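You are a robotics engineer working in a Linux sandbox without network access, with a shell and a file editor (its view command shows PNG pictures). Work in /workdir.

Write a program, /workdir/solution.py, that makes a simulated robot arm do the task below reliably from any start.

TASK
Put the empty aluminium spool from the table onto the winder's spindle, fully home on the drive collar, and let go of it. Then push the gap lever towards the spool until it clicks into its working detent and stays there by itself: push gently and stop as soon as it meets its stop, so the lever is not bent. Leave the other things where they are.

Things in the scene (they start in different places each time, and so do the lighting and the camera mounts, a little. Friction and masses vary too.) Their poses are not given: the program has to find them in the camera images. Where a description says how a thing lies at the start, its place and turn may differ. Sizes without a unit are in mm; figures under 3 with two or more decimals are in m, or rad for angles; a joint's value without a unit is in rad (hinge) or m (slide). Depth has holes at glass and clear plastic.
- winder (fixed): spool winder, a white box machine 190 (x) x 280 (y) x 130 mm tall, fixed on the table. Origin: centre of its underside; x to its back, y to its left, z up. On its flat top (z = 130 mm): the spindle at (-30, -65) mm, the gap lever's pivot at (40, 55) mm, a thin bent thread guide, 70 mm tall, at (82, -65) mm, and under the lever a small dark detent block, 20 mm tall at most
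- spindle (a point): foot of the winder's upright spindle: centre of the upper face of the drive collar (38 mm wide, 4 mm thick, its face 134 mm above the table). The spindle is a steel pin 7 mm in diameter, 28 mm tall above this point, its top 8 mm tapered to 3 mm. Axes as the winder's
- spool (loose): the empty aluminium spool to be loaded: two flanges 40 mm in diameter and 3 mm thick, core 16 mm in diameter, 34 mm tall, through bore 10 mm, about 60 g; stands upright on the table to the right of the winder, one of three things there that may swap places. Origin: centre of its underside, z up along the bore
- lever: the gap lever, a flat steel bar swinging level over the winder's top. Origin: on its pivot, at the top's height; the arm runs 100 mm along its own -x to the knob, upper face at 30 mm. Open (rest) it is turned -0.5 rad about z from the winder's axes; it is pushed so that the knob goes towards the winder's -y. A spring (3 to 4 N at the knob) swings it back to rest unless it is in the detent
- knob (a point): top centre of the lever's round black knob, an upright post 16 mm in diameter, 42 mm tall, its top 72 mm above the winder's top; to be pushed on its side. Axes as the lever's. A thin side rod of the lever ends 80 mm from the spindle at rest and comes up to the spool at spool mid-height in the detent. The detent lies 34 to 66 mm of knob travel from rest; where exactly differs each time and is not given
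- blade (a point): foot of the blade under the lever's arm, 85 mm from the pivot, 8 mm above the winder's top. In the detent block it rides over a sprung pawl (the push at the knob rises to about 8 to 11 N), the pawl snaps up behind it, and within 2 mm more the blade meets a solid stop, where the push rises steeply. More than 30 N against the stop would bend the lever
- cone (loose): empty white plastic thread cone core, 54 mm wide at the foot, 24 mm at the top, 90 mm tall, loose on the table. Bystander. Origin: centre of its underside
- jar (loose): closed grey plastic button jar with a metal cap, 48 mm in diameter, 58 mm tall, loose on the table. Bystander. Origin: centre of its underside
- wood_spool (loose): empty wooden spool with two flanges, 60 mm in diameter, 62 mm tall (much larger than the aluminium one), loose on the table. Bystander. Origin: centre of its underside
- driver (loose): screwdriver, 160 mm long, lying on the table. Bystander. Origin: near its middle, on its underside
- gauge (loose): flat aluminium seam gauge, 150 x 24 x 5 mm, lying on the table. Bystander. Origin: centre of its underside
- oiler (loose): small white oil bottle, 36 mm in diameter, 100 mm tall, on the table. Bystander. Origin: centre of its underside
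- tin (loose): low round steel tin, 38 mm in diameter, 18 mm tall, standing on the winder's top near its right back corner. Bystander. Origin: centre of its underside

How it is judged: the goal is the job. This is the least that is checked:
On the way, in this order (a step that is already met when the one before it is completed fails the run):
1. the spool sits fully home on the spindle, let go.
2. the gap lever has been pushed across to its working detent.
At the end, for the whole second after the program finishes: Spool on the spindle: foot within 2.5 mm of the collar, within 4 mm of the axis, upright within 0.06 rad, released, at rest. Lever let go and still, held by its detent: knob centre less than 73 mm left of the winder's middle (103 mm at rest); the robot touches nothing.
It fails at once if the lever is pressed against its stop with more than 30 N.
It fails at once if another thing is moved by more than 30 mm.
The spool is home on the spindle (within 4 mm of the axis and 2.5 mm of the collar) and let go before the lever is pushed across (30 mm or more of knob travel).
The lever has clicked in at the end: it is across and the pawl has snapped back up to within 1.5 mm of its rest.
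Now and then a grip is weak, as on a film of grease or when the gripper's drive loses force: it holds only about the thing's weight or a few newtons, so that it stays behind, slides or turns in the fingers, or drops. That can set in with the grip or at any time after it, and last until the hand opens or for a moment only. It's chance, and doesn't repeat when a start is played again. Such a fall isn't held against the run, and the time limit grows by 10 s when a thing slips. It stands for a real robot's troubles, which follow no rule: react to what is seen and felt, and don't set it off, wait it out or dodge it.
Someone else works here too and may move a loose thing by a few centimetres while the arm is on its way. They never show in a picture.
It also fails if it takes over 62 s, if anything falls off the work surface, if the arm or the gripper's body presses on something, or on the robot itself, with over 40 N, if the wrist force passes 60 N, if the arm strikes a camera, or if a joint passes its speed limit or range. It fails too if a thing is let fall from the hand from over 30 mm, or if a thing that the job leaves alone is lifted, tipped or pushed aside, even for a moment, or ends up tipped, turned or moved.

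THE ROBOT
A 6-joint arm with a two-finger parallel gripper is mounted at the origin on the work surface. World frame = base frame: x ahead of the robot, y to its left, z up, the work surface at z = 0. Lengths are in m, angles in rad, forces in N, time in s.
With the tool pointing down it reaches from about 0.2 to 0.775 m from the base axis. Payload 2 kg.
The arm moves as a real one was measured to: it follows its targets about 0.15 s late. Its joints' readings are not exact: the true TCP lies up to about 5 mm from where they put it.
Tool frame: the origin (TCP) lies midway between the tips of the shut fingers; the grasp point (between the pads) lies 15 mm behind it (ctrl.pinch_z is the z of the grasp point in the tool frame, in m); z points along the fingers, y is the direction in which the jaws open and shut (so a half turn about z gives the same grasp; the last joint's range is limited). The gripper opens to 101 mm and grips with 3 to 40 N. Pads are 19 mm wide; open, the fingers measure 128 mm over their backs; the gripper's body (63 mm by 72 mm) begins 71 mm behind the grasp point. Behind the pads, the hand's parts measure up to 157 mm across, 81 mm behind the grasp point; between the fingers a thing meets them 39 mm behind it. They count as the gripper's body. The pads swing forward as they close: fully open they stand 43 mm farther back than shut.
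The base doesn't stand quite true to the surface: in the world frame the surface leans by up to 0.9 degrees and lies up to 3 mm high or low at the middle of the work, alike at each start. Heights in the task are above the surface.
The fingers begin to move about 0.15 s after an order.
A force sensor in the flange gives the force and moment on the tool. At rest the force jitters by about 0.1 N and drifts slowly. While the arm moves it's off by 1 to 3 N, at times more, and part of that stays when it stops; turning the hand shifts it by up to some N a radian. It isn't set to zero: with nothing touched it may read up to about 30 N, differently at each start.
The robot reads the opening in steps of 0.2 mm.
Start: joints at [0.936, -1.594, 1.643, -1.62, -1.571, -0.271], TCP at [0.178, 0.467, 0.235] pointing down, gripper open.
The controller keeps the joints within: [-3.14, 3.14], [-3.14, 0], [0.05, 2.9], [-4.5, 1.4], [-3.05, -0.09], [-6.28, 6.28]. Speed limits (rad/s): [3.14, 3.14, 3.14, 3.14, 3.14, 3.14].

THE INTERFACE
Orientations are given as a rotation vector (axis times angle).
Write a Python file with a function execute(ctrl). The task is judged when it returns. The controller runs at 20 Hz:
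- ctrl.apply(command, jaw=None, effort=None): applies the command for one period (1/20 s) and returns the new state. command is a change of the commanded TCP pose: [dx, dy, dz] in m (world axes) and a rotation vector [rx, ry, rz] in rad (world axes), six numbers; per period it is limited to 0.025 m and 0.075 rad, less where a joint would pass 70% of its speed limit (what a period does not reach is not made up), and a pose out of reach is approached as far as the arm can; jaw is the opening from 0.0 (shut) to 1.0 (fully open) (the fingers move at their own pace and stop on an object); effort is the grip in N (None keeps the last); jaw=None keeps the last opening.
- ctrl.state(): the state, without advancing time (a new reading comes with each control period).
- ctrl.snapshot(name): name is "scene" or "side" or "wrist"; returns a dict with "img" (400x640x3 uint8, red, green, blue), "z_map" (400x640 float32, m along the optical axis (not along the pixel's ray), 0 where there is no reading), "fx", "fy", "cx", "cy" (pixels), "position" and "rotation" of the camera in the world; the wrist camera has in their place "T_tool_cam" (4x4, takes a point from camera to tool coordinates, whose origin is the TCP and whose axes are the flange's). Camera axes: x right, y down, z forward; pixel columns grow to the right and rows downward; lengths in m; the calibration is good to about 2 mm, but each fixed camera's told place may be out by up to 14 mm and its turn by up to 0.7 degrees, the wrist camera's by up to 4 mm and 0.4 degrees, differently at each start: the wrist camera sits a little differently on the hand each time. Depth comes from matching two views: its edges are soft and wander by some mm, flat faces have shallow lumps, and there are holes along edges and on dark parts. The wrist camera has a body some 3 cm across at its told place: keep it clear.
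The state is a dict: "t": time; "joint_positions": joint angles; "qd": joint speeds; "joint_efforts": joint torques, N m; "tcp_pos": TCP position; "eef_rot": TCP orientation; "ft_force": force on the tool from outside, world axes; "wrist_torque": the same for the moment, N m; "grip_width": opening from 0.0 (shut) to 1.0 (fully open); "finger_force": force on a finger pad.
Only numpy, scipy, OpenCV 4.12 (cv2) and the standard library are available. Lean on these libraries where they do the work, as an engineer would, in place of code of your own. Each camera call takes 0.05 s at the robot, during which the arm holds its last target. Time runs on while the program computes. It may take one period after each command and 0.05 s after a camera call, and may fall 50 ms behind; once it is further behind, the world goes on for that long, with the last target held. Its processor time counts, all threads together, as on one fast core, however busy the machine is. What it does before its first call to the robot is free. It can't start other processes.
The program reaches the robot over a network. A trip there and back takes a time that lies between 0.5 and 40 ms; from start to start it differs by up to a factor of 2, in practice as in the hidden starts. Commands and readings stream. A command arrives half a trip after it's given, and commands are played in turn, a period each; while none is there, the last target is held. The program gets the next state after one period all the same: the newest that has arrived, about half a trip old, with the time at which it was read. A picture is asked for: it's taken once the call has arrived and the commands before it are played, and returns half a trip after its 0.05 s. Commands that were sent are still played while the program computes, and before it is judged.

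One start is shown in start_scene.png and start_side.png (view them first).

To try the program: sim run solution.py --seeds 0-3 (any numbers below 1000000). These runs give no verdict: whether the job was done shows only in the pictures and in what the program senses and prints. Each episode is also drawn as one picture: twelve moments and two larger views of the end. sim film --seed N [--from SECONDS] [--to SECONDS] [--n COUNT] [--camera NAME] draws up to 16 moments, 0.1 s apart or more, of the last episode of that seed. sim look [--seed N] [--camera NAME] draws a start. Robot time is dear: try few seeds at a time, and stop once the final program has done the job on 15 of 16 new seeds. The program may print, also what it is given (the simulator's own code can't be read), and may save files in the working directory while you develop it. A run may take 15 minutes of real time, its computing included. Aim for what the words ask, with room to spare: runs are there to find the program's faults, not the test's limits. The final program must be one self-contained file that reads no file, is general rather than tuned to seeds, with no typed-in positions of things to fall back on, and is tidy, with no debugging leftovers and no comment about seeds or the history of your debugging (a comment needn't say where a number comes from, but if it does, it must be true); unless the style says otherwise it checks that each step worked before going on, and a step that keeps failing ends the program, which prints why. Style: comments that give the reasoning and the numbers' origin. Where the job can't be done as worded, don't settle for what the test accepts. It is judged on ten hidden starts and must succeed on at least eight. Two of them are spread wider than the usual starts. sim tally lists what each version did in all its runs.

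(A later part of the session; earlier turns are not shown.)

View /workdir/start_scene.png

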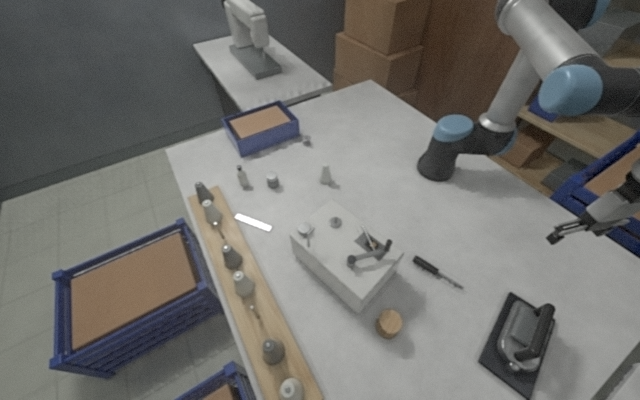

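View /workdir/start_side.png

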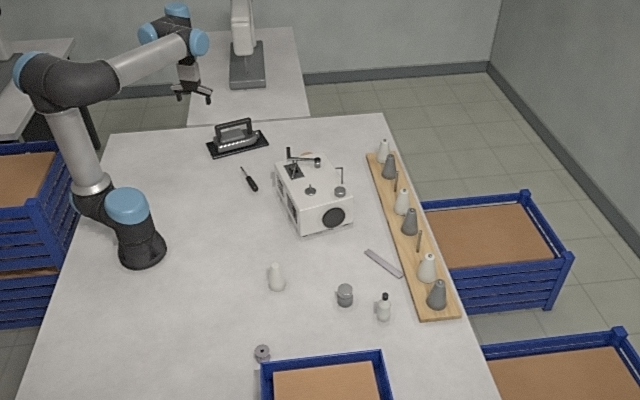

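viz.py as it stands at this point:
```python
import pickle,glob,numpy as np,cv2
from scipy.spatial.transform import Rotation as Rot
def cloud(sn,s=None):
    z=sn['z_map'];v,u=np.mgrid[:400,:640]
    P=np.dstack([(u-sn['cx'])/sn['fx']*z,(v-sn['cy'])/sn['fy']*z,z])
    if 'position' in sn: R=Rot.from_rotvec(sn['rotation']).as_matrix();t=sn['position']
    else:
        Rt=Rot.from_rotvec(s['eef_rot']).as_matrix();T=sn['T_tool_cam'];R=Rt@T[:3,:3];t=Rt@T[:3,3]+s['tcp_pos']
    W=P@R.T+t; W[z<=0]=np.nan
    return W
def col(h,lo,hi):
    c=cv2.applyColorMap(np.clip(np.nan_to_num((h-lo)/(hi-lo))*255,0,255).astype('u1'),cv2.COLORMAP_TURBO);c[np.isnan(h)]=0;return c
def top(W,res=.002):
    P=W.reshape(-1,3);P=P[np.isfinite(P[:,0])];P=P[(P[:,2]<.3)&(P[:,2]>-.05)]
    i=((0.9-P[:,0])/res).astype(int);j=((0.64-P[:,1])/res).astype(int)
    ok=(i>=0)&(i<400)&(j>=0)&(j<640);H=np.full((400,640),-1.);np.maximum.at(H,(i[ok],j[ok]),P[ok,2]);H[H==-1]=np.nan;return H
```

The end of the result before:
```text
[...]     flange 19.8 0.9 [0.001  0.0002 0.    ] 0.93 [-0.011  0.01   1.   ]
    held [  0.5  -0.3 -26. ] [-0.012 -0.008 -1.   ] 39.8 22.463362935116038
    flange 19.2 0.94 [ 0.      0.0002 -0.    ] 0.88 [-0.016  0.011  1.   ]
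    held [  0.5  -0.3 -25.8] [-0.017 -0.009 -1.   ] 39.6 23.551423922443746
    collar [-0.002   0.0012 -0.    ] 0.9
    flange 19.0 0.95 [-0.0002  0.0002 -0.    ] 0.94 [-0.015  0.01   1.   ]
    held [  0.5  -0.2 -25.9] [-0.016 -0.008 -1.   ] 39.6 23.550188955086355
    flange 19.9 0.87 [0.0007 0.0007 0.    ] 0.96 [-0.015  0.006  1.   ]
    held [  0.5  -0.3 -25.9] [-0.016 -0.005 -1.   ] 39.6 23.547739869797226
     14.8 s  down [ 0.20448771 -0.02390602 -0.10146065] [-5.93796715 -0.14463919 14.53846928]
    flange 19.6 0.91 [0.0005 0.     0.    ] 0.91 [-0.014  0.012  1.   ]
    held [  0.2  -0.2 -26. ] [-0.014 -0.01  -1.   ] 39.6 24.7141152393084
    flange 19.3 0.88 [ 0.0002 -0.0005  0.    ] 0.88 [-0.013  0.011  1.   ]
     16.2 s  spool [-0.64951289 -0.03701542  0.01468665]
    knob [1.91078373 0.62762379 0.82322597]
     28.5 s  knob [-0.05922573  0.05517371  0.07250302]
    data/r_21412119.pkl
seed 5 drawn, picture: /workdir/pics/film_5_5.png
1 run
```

View /workdir/pics/film_5_5.png

```bash
cd /workdir; cat > lg.py <<'E'
from viz import *
import sys
np.set_printoptions(precision=1,suppress=True,linewidth=170)
d=pickle.load(open(sys.argv[1],'rb'));a,b,k=map(float,sys.argv[2:5]);f0=None
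for i,(c,j,s) in enumerate(d['log']):
    if a<=s['t']<=b:
        if f0 is None:f0=s['ft_force']
        if i%k==0:print('%.2f'%s['t'],c[:3]*1000,s['tcp_pos']*1000,'tool f',Rot.from_rotvec(s['eef_rot']).inv().apply(s['ft_force']-f0),'%.1f %.1f'%(s['grip_width']*101,s['finger_force']))
E
python3 lg.py data/r_21412119.pkl 11.5 15.3 2;echo;python3 lg.py data/r_21412119.pkl 18.7 23 4;echo;python3 lg.py data/r_21412119.pkl 23 27.8 1
```

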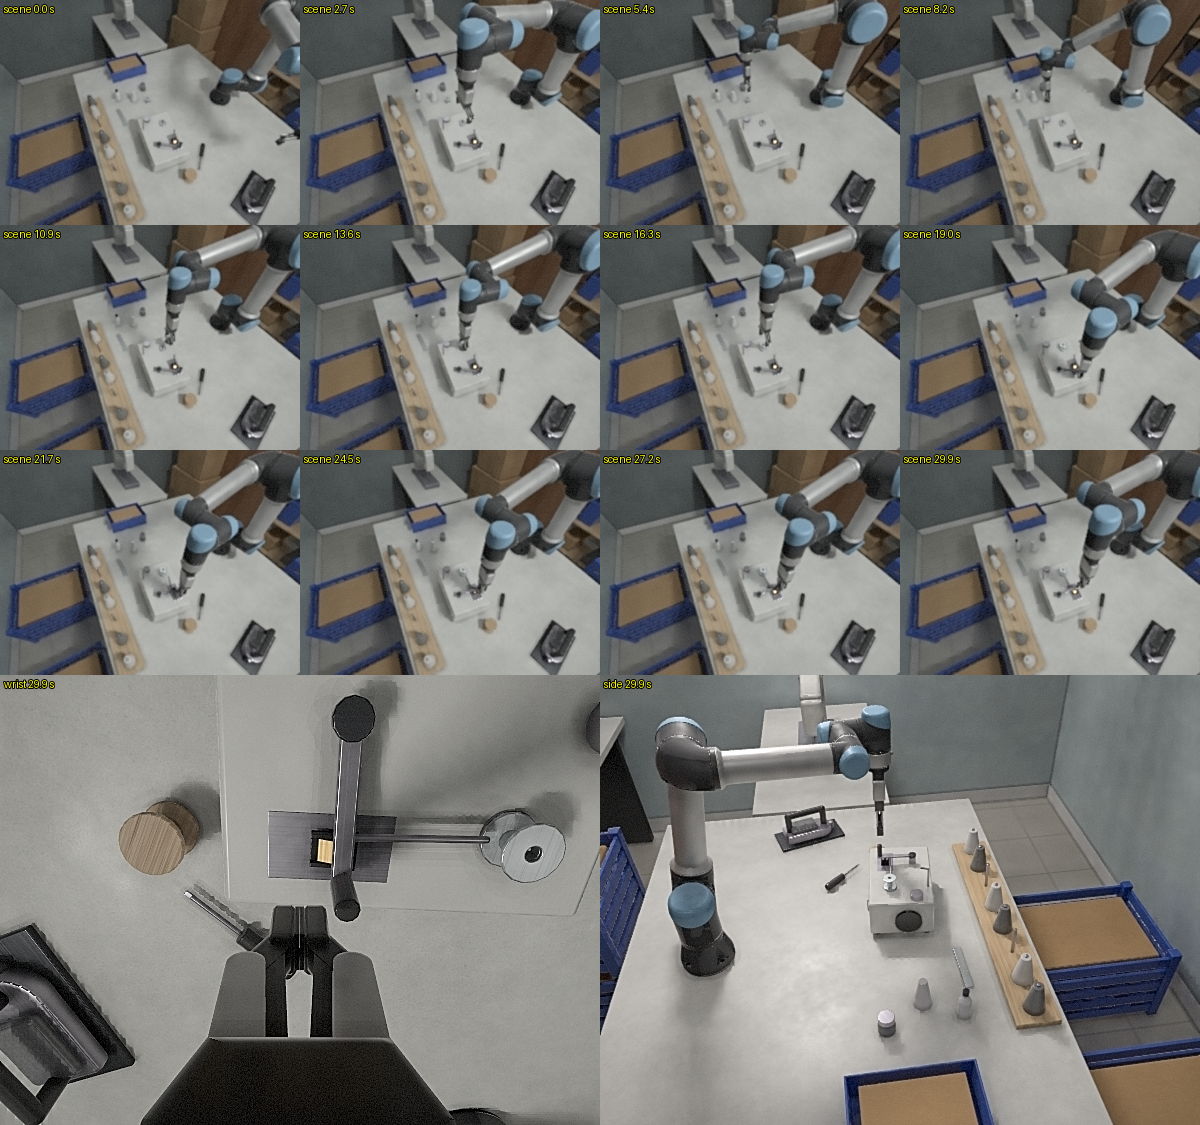

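```text
11.51 [0 0 0] [543.   79.8 171.4] tool f [0. 0. 0.] 39.6 23.5
11.69 [0 0 0] [543.3  79.8 171.3] tool f [-0.2  0.2 -0.9] 39.6 23.5
11.79 [-0.  -0.  -0.8] [543.3  79.8 171.3] tool f [-0.3  0.  -0.3] 39.6 23.5
11.89 [-0.  -0.  -0.8] [543.3  79.8 171.1] tool f [ 0.1  0.2 -0.4] 39.6 23.5
11.99 [-0.  -0.  -0.8] [543.3  79.8 170.1] tool f [ 0.3  0.  -0.5] 39.6 23.5
12.09 [-0.  -0.  -0.8] [543.3  79.8 168.7] tool f [ 0.6  0.  -0.2] 39.6 23.5
12.19 [-0.  -0.  -0.8] [543.3  79.8 167.2] tool f [ 0.7 -0.1 -0.4] 39.6 23.5
12.29 [-0.  -0.  -0.8] [543.3  79.8 165.7] tool f [-0.1  0.4 -0.5] 39.6 23.5
12.39 [-0.  -0.  -0.8] [543.3  79.8 164.2] tool f [ 0.6  0.5 -0.4] 39.6 23.5
12.49 [-0.  -0.  -0.8] [543.3  79.8 162.7] tool f [ 0.3  0.2 -0.6] 39.6 23.5
12.59 [-0.  -0.  -0.8] [543.3  79.8 161.3] tool f [ 0.4  0.5 -0.6] 39.6 23.5
12.69 [-0.  -0.  -0.8] [543.3  79.8 159.8] tool f [ 0.3  0.4 -0.5] 39.6 23.5
12.79 [-0.  -0.  -0.8] [543.3  79.8 158.2] tool f [ 0.   0.3 -0.6] 39.6 23.5
12.89 [-0.  -0.  -0.8] [543.3  79.8 156.7] tool f [ 0.4  0.1 -0.5] 39.6 23.5
12.99 [-0.  -0.  -0.8] [543.3  79.8 155.3] tool f [ 0.1  0.3 -0.5] 39.6 23.5
13.09 [-0.  -0.  -0.8] [543.3  79.8 153.7] tool f [ 0.4  0.  -0.3] 39.6 23.5
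13.19 [-0.  -0.  -0.8] [543.3  79.8 152.2] tool f [ 0.4  0.2 -0.1] 39.6 23.5
13.29 [-0.  -0.  -0.8] [543.3  79.8 150.8] tool f [ 0.4  0.5 -0.3] 39.6 23.5
13.39 [-0.  -0.  -0.8] [543.3  79.8 149.2] tool f [ 0.4  0.9 -0.3] 39.6 23.5
13.49 [-0.  -0.  -0.8] [543.3  79.8 147.8] tool f [ 0.5  0.6 -0.2] 39.6 23.6
13.59 [-0.  -0.  -0.8] [543.3  79.8 146.3] tool f [ 0.5  0.  -0.7] 39.6 23.6
13.69 [-0.  -0.  -0.8] [543.4  79.8 144.8] tool f [ 0.4  0.7 -0.4] 39.6 23.6
13.79 [-0.  -0.  -0.3] [543.4  79.8 143.3] tool f [ 0.9  0.6 -0.1] 39.6 23.6
13.89 [-0.  -0.  -0.3] [543.4  79.7 142.2] tool f [ 1.   0.4 -0.6] 39.6 23.6
13.99 [-0.  -0.  -0.3] [543.4  79.8 141.5] tool f [ 1.2  0.2 -1.1] 39.6 23.6
14.09 [-0.  -0.  -0.3] [543.4  79.7 140.8] tool f [ 1.1  0.8 -0.9] 39.6 23.6
14.19 [-0.  -0.  -0.3] [543.4  79.7 140.2] tool f [ 1.   0.4 -0.9] 39.6 23.6
14.29 [-0.  -0.  -0.3] [543.4  79.8 139.6] tool f [ 1.3  0.5 -0.6] 39.6 23.6
14.39 [-0.  -0.  -0.3] [543.4  79.7 139. ] tool f [ 1.3  0.5 -0.4] 39.6 23.6
14.49 [-0.  -0.  -0.3] [543.5  79.8 138.5] tool f [ 0.2  0.1 -5.1] 39.6 24.0
14.59 [0 0 0] [543.5  79.8 138.3] tool f [ -3.9   0.1 -12.1] 39.6 24.5
14.69 [0 0 0] [543.5  79.7 138.3] tool f [ -4.8   0.7 -14. ] 39.6 24.7
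14.79 [0 0 0] [543.5  79.8 138.3] tool f [ -5.9   0.8 -15. ] 39.6 24.7
14.97 [0 0 0] [543.5  79.8 138.3] tool f [ -5.5   0.5 -15.1] 39.6 24.7
15.07 [0 0 0] [543.6  79.8 138.2] tool f [ 0.  -0.1 -1.4] 41.1 0.9
15.18 [0 0 0] [543.3  79.8 137.4] tool f [ 0.5  0.3 -1.2] 53.2 0.0
15.28 [0 0 0] [543.3  79.8 137.3] tool f [ 0.2  0.5 -1. ] 63.8 0.0

18.84 [0 0 0] [564.3 270.5 173.4] tool f [ 0.4 -0.1  0.1] -0.0 0.0
19.04 [-0.8 -0.7  0. ] [563.6 269.9 173.3] tool f [ 0.1 -0.3  0.3] -0.0 0.0
19.24 [-0.7 -0.7  0. ] [560.9 267.5 173.3] tool f [ 0.1 -1.2  0.5] -0.0 0.0
19.44 [-0.7 -0.7  0. ] [558.1 265.  173.4] tool f [ 0.5 -3.3  0.8] -0.0 1.2
19.64 [-0.7 -0.8  0. ] [555.2 262.1 173.4] tool f [ 0.1 -4.1  1.1] -0.0 1.2
19.84 [-0.6 -0.8  0. ] [552.4 259.1 173.4] tool f [-0.4 -3.5  1.4] -0.0 1.2
20.04 [-0.6 -0.8  0. ] [549.8 256.  173.4] tool f [-0.3 -3.8  1.3] -0.0 1.2
20.24 [-0.6 -0.8  0. ] [547.3 252.8 173.4] tool f [-0.9 -4.1  1.7] -0.0 1.2
20.44 [-0.1 -0.2  0. ] [544.9 249.5 173.5] tool f [-0.6 -4.1  1.4] -0.0 1.2
20.64 [-0.1 -0.2  0. ] [543.7 247.7 173.5] tool f [-0.5 -4.1  1.2] -0.0 1.2
20.84 [-0.1 -0.2  0. ] [543.1 246.8 173.5] tool f [-0.5 -4.5  1.1] -0.0 1.2
21.04 [-0.1 -0.2  0. ] [542.6 245.9 173.5] tool f [-0.8 -4.   0.7] -0.0 1.2
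21.24 [-0.1 -0.2  0. ] [542.  245.1 173.5] tool f [-0.2 -4.7  0.7] -0.0 1.2
21.44 [-0.1 -0.2  0. ] [541.5 244.2 173.5] tool f [-0.5 -4.6  1.1] -0.0 1.2
21.64 [-0.1 -0.2  0. ] [541.  243.3 173.5] tool f [-1.  -4.5  0.9] -0.0 1.2
21.84 [-0.1 -0.2  0. ] [540.5 242.4 173.5] tool f [-1.  -5.   1.2] -0.0 1.2
22.04 [-0.1 -0.2  0. ] [540.  241.6 173.5] tool f [-0.6 -4.6  1.3] -0.0 1.3
22.24 [-0.1 -0.2  0. ] [539.5 240.7 173.5] tool f [-0.9 -5.2  1.7] -0.0 1.3
22.44 [-0.1 -0.2  0. ] [539.  239.8 173.5] tool f [-0.9 -5.3  0.7] -0.0 1.5
22.64 [-0.1 -0.2  0. ] [538.6 239.1 173.6] tool f [-1.3 -7.6  1.4] -0.0 2.5
22.84 [-0.1 -0.2  0. ] [538.1 238.5 173.6] tool f [-0.8 -9.6  1.7] -0.0 3.2

23.04 [-0.1 -0.2  0. ] [537.7 237.6 173.6] tool f [0. 0. 0.] -0.0 3.3
23.09 [-0.1 -0.2  0. ] [537.6 237.4 173.6] tool f [-0.3  0.2 -0.1] -0.0 3.4
23.14 [-0.1 -0.2  0. ] [537.5 237.1 173.6] tool f [-0.4  0.3  0.3] -0.0 3.4
23.19 [-0.1 -0.2  0. ] [537.4 236.9 173.6] tool f [-0.4 -0.3 -0.3] -0.0 3.4
23.24 [-0.1 -0.2  0. ] [537.2 236.7 173.6] tool f [-0.5  0.1 -0.3] -0.0 3.4
23.29 [-0.1 -0.2  0. ] [537.1 236.5 173.6] tool f [-0.6 -0.2 -0.4] -0.0 3.5
23.34 [-0.1 -0.2  0. ] [537.  236.2 173.6] tool f [-0.7 -0.4 -0.4] -0.0 3.5
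23.39 [-0.1 -0.2  0. ] [536.9 236.  173.6] tool f [-0.5 -0.2 -0.9] -0.0 3.5
23.44 [-0.1 -0.2  0. ] [536.8 235.8 173.6] tool f [-0.3 -0.1 -0.3] -0.0 3.5
23.49 [-0.1 -0.2  0. ] [536.7 235.6 173.6] tool f [-0.6 -0.1 -0.3] -0.0 3.6
23.54 [-0.1 -0.2  0. ] [536.6 235.3 173.6] tool f [-0.7 -0.3  0.2] -0.0 3.6
23.59 [-0.1 -0.2  0. ] [536.5 235.1 173.6] tool f [-0.9 -0.2 -0.2] -0.0 3.6
23.64 [-0.1 -0.2  0. ] [536.4 234.9 173.6] tool f [-0.3 -0.2 -0.1] -0.0 3.6
23.69 [-0.1 -0.2  0. ] [536.3 234.7 173.6] tool f [-0.7 -0.4 -0.2] -0.0 3.7
23.74 [-0.1 -0.2  0. ] [536.1 234.4 173.6] tool f [-0.8 -0.4  0. ] -0.0 3.7
23.79 [-0.1 -0.2  0. ] [536.  234.2 173.6] tool f [-0.6 -0.3 -0.2] -0.0 3.7
23.84 [-0.1 -0.2  0. ] [535.9 234.  173.6] tool f [-0.7 -0.2 -0.1] -0.0 3.8
23.89 [-0.1 -0.2  0. ] [535.8 233.8 173.6] tool f [-0.9 -0.7 -0.5] -0.0 3.8
23.94 [-0.1 -0.2  0. ] [535.7 233.6 173.6] tool f [-0.7 -0.5 -0.1] -0.0 3.8
23.99 [-0.1 -0.2  0. ] [535.6 233.3 173.6] tool f [-0.4 -0.9  0.1] -0.0 3.9
24.04 [-0.1 -0.2  0. ] [535.5 233.1 173.6] tool f [-0.6 -1.2 -0.4] -0.0 3.9
24.09 [-0.1 -0.2  0. ] [535.4 232.9 173.6] tool f [-0.9 -1.  -0. ] -0.0 3.9
24.14 [-0.1 -0.2  0. ] [535.3 232.7 173.6] tool f [-0.9 -0.9 -0. ] -0.0 4.0
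24.19 [-0.1 -0.2  0. ] [535.2 232.4 173.6] tool f [-0.8 -1.1 -0.1] -0.0 4.0
24.24 [-0.1 -0.2  0. ] [535.1 232.2 173.6] tool f [-0.8 -1.  -0.1] -0.0 4.0
24.29 [-0.1 -0.2  0. ] [535.  232.  173.6] tool f [-0.8 -1.4 -0.2] -0.0 4.1
24.34 [-0.1 -0.2  0. ] [534.9 231.8 173.6] tool f [-1.1 -1.9 -0.2] -0.0 4.1
24.39 [-0.1 -0.2  0. ] [534.8 231.4 173.6] tool f [-1.1  4.7 -1.1] -0.0 1.2
24.44 [-0.1 -0.2  0. ] [534.7 230.8 173.6] tool f [-1.7  2.1 -0.4] -0.0 2.5
24.49 [-0.1 -0.2  0. ] [534.6 230.6 173.6] tool f [-2.   2.1 -0.9] -0.0 2.5
24.54 [-0.1 -0.2  0. ] [534.5 230.4 173.6] tool f [-1.5  1.8 -0.6] -0.0 2.5
24.59 [-0.1 -0.2  0. ] [534.4 230.1 173.6] tool f [-1.7  2.2 -0.3] -0.0 2.5
24.64 [-0.1 -0.2  0. ] [534.3 229.9 173.6] tool f [-1.8  2.2 -0.3] -0.0 2.5
24.69 [-0.1 -0.2  0. ] [534.2 229.7 173.6] tool f [-1.7  1.9 -0.8] -0.0 2.5
24.74 [-0.1 -0.2  0. ] [534.1 229.4 173.6] tool f [-1.4  1.9 -0.5] -0.0 2.5
24.79 [-0.1 -0.2  0. ] [534.  229.2 173.6] tool f [-1.5  2.  -0.5] -0.0 2.5
24.84 [-0.1 -0.2  0. ] [533.9 229.  173.6] tool f [-1.4  2.2 -0.6] -0.0 2.5
24.89 [-0.1 -0.2  0. ] [533.8 228.7 173.6] tool f [-1.4  1.8 -0.9] -0.0 2.5
24.94 [-0.1 -0.2  0. ] [533.7 228.5 173.6] tool f [-1.3  2.  -0.7] -0.0 2.5
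24.99 [-0.1 -0.2  0. ] [533.6 228.2 173.6] tool f [-1.6  2.1 -0.6] -0.0 2.5
25.04 [-0.1 -0.2  0. ] [533.5 228.  173.6] tool f [-2.   1.9 -0.7] -0.0 2.5
25.09 [-0.1 -0.2  0. ] [533.5 227.8 173.6] tool f [-1.3  2.  -0.5] -0.0 2.5
25.14 [-0.1 -0.2  0. ] [533.4 227.5 173.6] tool f [-1.5  2.1 -0.8] -0.0 2.5
25.19 [-0.1 -0.2  0. ] [533.3 227.3 173.6] tool f [-1.5  2.  -1. ] -0.0 2.5
25.24 [-0.1 -0.2  0. ] [533.2 227.  173.6] tool f [-1.8  2.  -0.4] -0.0 2.5
25.29 [-0.1 -0.2  0. ] [533.1 226.8 173.6] tool f [-2.3  1.9 -0.4] -0.0 2.5
25.34 [-0.1 -0.2  0. ] [533.  226.6 173.6] tool f [-2.1  1.8 -0.5] -0.0 2.5
25.39 [-0.1 -0.2  0. ] [532.9 226.3 173.6] tool f [-2.4  1.4 -0.6] -0.0 2.5
25.44 [-0.1 -0.2  0. ] [532.8 226.1 173.7] tool f [-2.   1.7 -0.6] -0.0 2.5
25.49 [-0.1 -0.2  0. ] [532.8 225.8 173.6] tool f [-1.9  1.6 -0.8] -0.0 2.5
25.54 [-0.1 -0.2  0. ] [532.7 225.6 173.6] tool f [-2.5  1.7 -1. ] -0.0 2.5
25.59 [-0.1 -0.2  0. ] [532.6 225.4 173.6] tool f [-2.6  1.9 -0.8] -0.0 2.5
25.64 [-0.1 -0.2  0. ] [532.5 225.1 173.6] tool f [-1.9  1.7 -1. ] -0.0 2.5
25.69 [-0.1 -0.2  0. ] [532.4 224.9 173.7] tool f [-2.2  1.2 -1. ] -0.0 2.5
25.74 [-0.1 -0.2  0. ] [532.3 224.6 173.6] tool f [-2.7  1.7 -1.2] -0.0 2.5
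25.79 [-0.1 -0.2  0. ] [532.3 224.4 173.6] tool f [-2.2  1.9 -1.1] -0.0 2.5
25.84 [-0.1 -0.2  0. ] [532.2 224.2 173.6] tool f [-2.   1.6 -1. ] -0.0 2.5
25.89 [-0.1 -0.2  0. ] [532.1 223.9 173.6] tool f [-2.6  1.6 -0.8] -0.0 2.5
25.94 [-0.1 -0.2  0. ] [532.  223.7 173.7] tool f [-2.4  1.8 -0.9] -0.0 2.5
25.99 [-0.1 -0.2  0. ] [531.9 223.4 173.7] tool f [-2.4  1.5 -0.8] -0.0 2.6
26.04 [-0.1 -0.2  0. ] [531.9 223.2 173.6] tool f [-2.6  1.1 -0.8] -0.0 2.6
26.09 [-0.1 -0.2  0. ] [531.8 222.8 173.7] tool f [-2.8  4.  -1.3] -0.0 1.4
26.14 [-0.1 -0.2  0. ] [531.7 222.4 173.6] tool f [-2.8  4.1 -1.3] -0.0 1.4
26.19 [-0.1 -0.2  0. ] [531.6 222.2 173.6] tool f [-3.   4.1 -1.5] -0.0 1.4
26.24 [-0.1 -0.2  0. ] [531.5 221.9 173.7] tool f [-2.8  3.7 -0.7] -0.0 1.4
26.29 [-0.1 -0.2  0. ] [531.5 221.7 173.6] tool f [-3.1  3.9 -0.8] -0.0 1.4
26.34 [-0.1 -0.2  0. ] [531.4 221.4 173.6] tool f [-2.9  3.9 -1.3] -0.0 1.4
26.39 [-0.1 -0.2  0. ] [531.3 221.2 173.7] tool f [-2.8  3.9 -1.3] -0.0 1.4
26.44 [-0.1 -0.2  0. ] [531.2 221.  173.7] tool f [-2.9  2.9 -0.7] -0.0 1.8
26.49 [-0.1 -0.2  0. ] [531.2 220.8 173.7] tool f [-2.6  1.7 -0.5] -0.0 2.3
26.54 [-0.1 -0.2  0. ] [531.1 220.7 173.7] tool f [-2.7  0.6 -0.9] -0.0 2.8
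26.59 [-0.1 -0.2  0. ] [531.  220.6 173.7] tool f [-2.8 -0.6 -0.5] -0.0 3.3
26.64 [-0.1 -0.2  0. ] [530.9 220.5 173.7] tool f [-2.8 -1.8 -0.1] -0.0 3.8
26.69 [-0.1 -0.2  0. ] [530.9 220.4 173.7] tool f [-2.7 -2.8  0.1] -0.0 4.3
26.74 [-0.1 -0.2  0. ] [530.8 220.3 173.7] tool f [-2.5 -3.8 -0.1] -0.0 4.8
26.79 [-0.1 -0.2  0. ] [530.7 220.2 173.7] tool f [-3.1 -5.4 -0.2] -0.0 5.3
26.84 [0 0 0] [530.6 220.1 173.7] tool f [-2.3 -6.5  0.2] -0.0 5.9
26.89 [0 0 0] [530.6 220.  173.7] tool f [-2.6 -7.8  0.2] -0.0 6.4
26.94 [0 0 0] [530.5 220.  173.7] tool f [-2.3 -8.3  1. ] -0.0 6.7
26.99 [0 0 0] [530.5 220.  173.7] tool f [-2.  -8.9  0.9] -0.0 6.9
27.04 [0 0 0] [530.5 220.  173.7] tool f [-2.  -8.9  0.8] -0.0 6.9
27.09 [0 0 0] [530.5 220.  173.7] tool f [-1.8 -9.3  1. ] -0.0 7.0
27.14 [ 0.5  1.6 -0. ] [530.5 220.  173.7] tool f [-1.7 -9.3  1. ] -0.0 7.0
27.19 [ 1.1  3.4 -0. ] [530.4 220.1 173.7] tool f [-2.1 -8.8  1. ] -0.0 6.8
27.24 [ 1.1  3.4 -0. ] [530.6 220.4 173.7] tool f [-3.1 -4.7  0. ] -0.0 5.3
27.29 [ 0.4  1.3 -0. ] [531.  221.2 173.6] tool f [-4.8  3.1 -1.7] -0.0 1.9
27.34 [0 0 0] [531.8 222.8 173.7] tool f [-4.1  3.8 -2.7] -0.0 1.6
27.39 [0 0 0] [532.6 224.6 173.7] tool f [-2.3  7.1 -1.4] -0.0 0.0
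27.44 [0 0 0] [533.2 225.8 173.7] tool f [-2.3  7.2 -1.3] -0.0 0.0
27.49 [0 0 0] [533.5 226.7 173.7] tool f [-2.1  7.1 -1.7] -0.0 0.0
27.54 [0 0 0] [533.6 227.1 173.6] tool f [-2.1  7.2 -1.7] -0.0 0.0
27.59 [0 0 0] [533.7 227.3 173.6] tool f [-2.   7.4 -1.3] -0.0 0.0
27.64 [0.  0.  1.8] [533.8 227.5 173.6] tool f [-2.5  7.2 -1.4] -0.0 0.0
27.69 [0.  0.  4.9] [533.7 227.5 173.7] tool f [-2.1  7.5 -1.2] -0.0 0.0
27.74 [0.  0.  7.1] [533.7 227.5 174.3] tool f [-2.   7.7 -0.8] -0.0 0.0
27.79 [0.  0.  8.3] [533.6 227.6 176.2] tool f [-2.5  7.2 -0.3] -0.0 0.0
```

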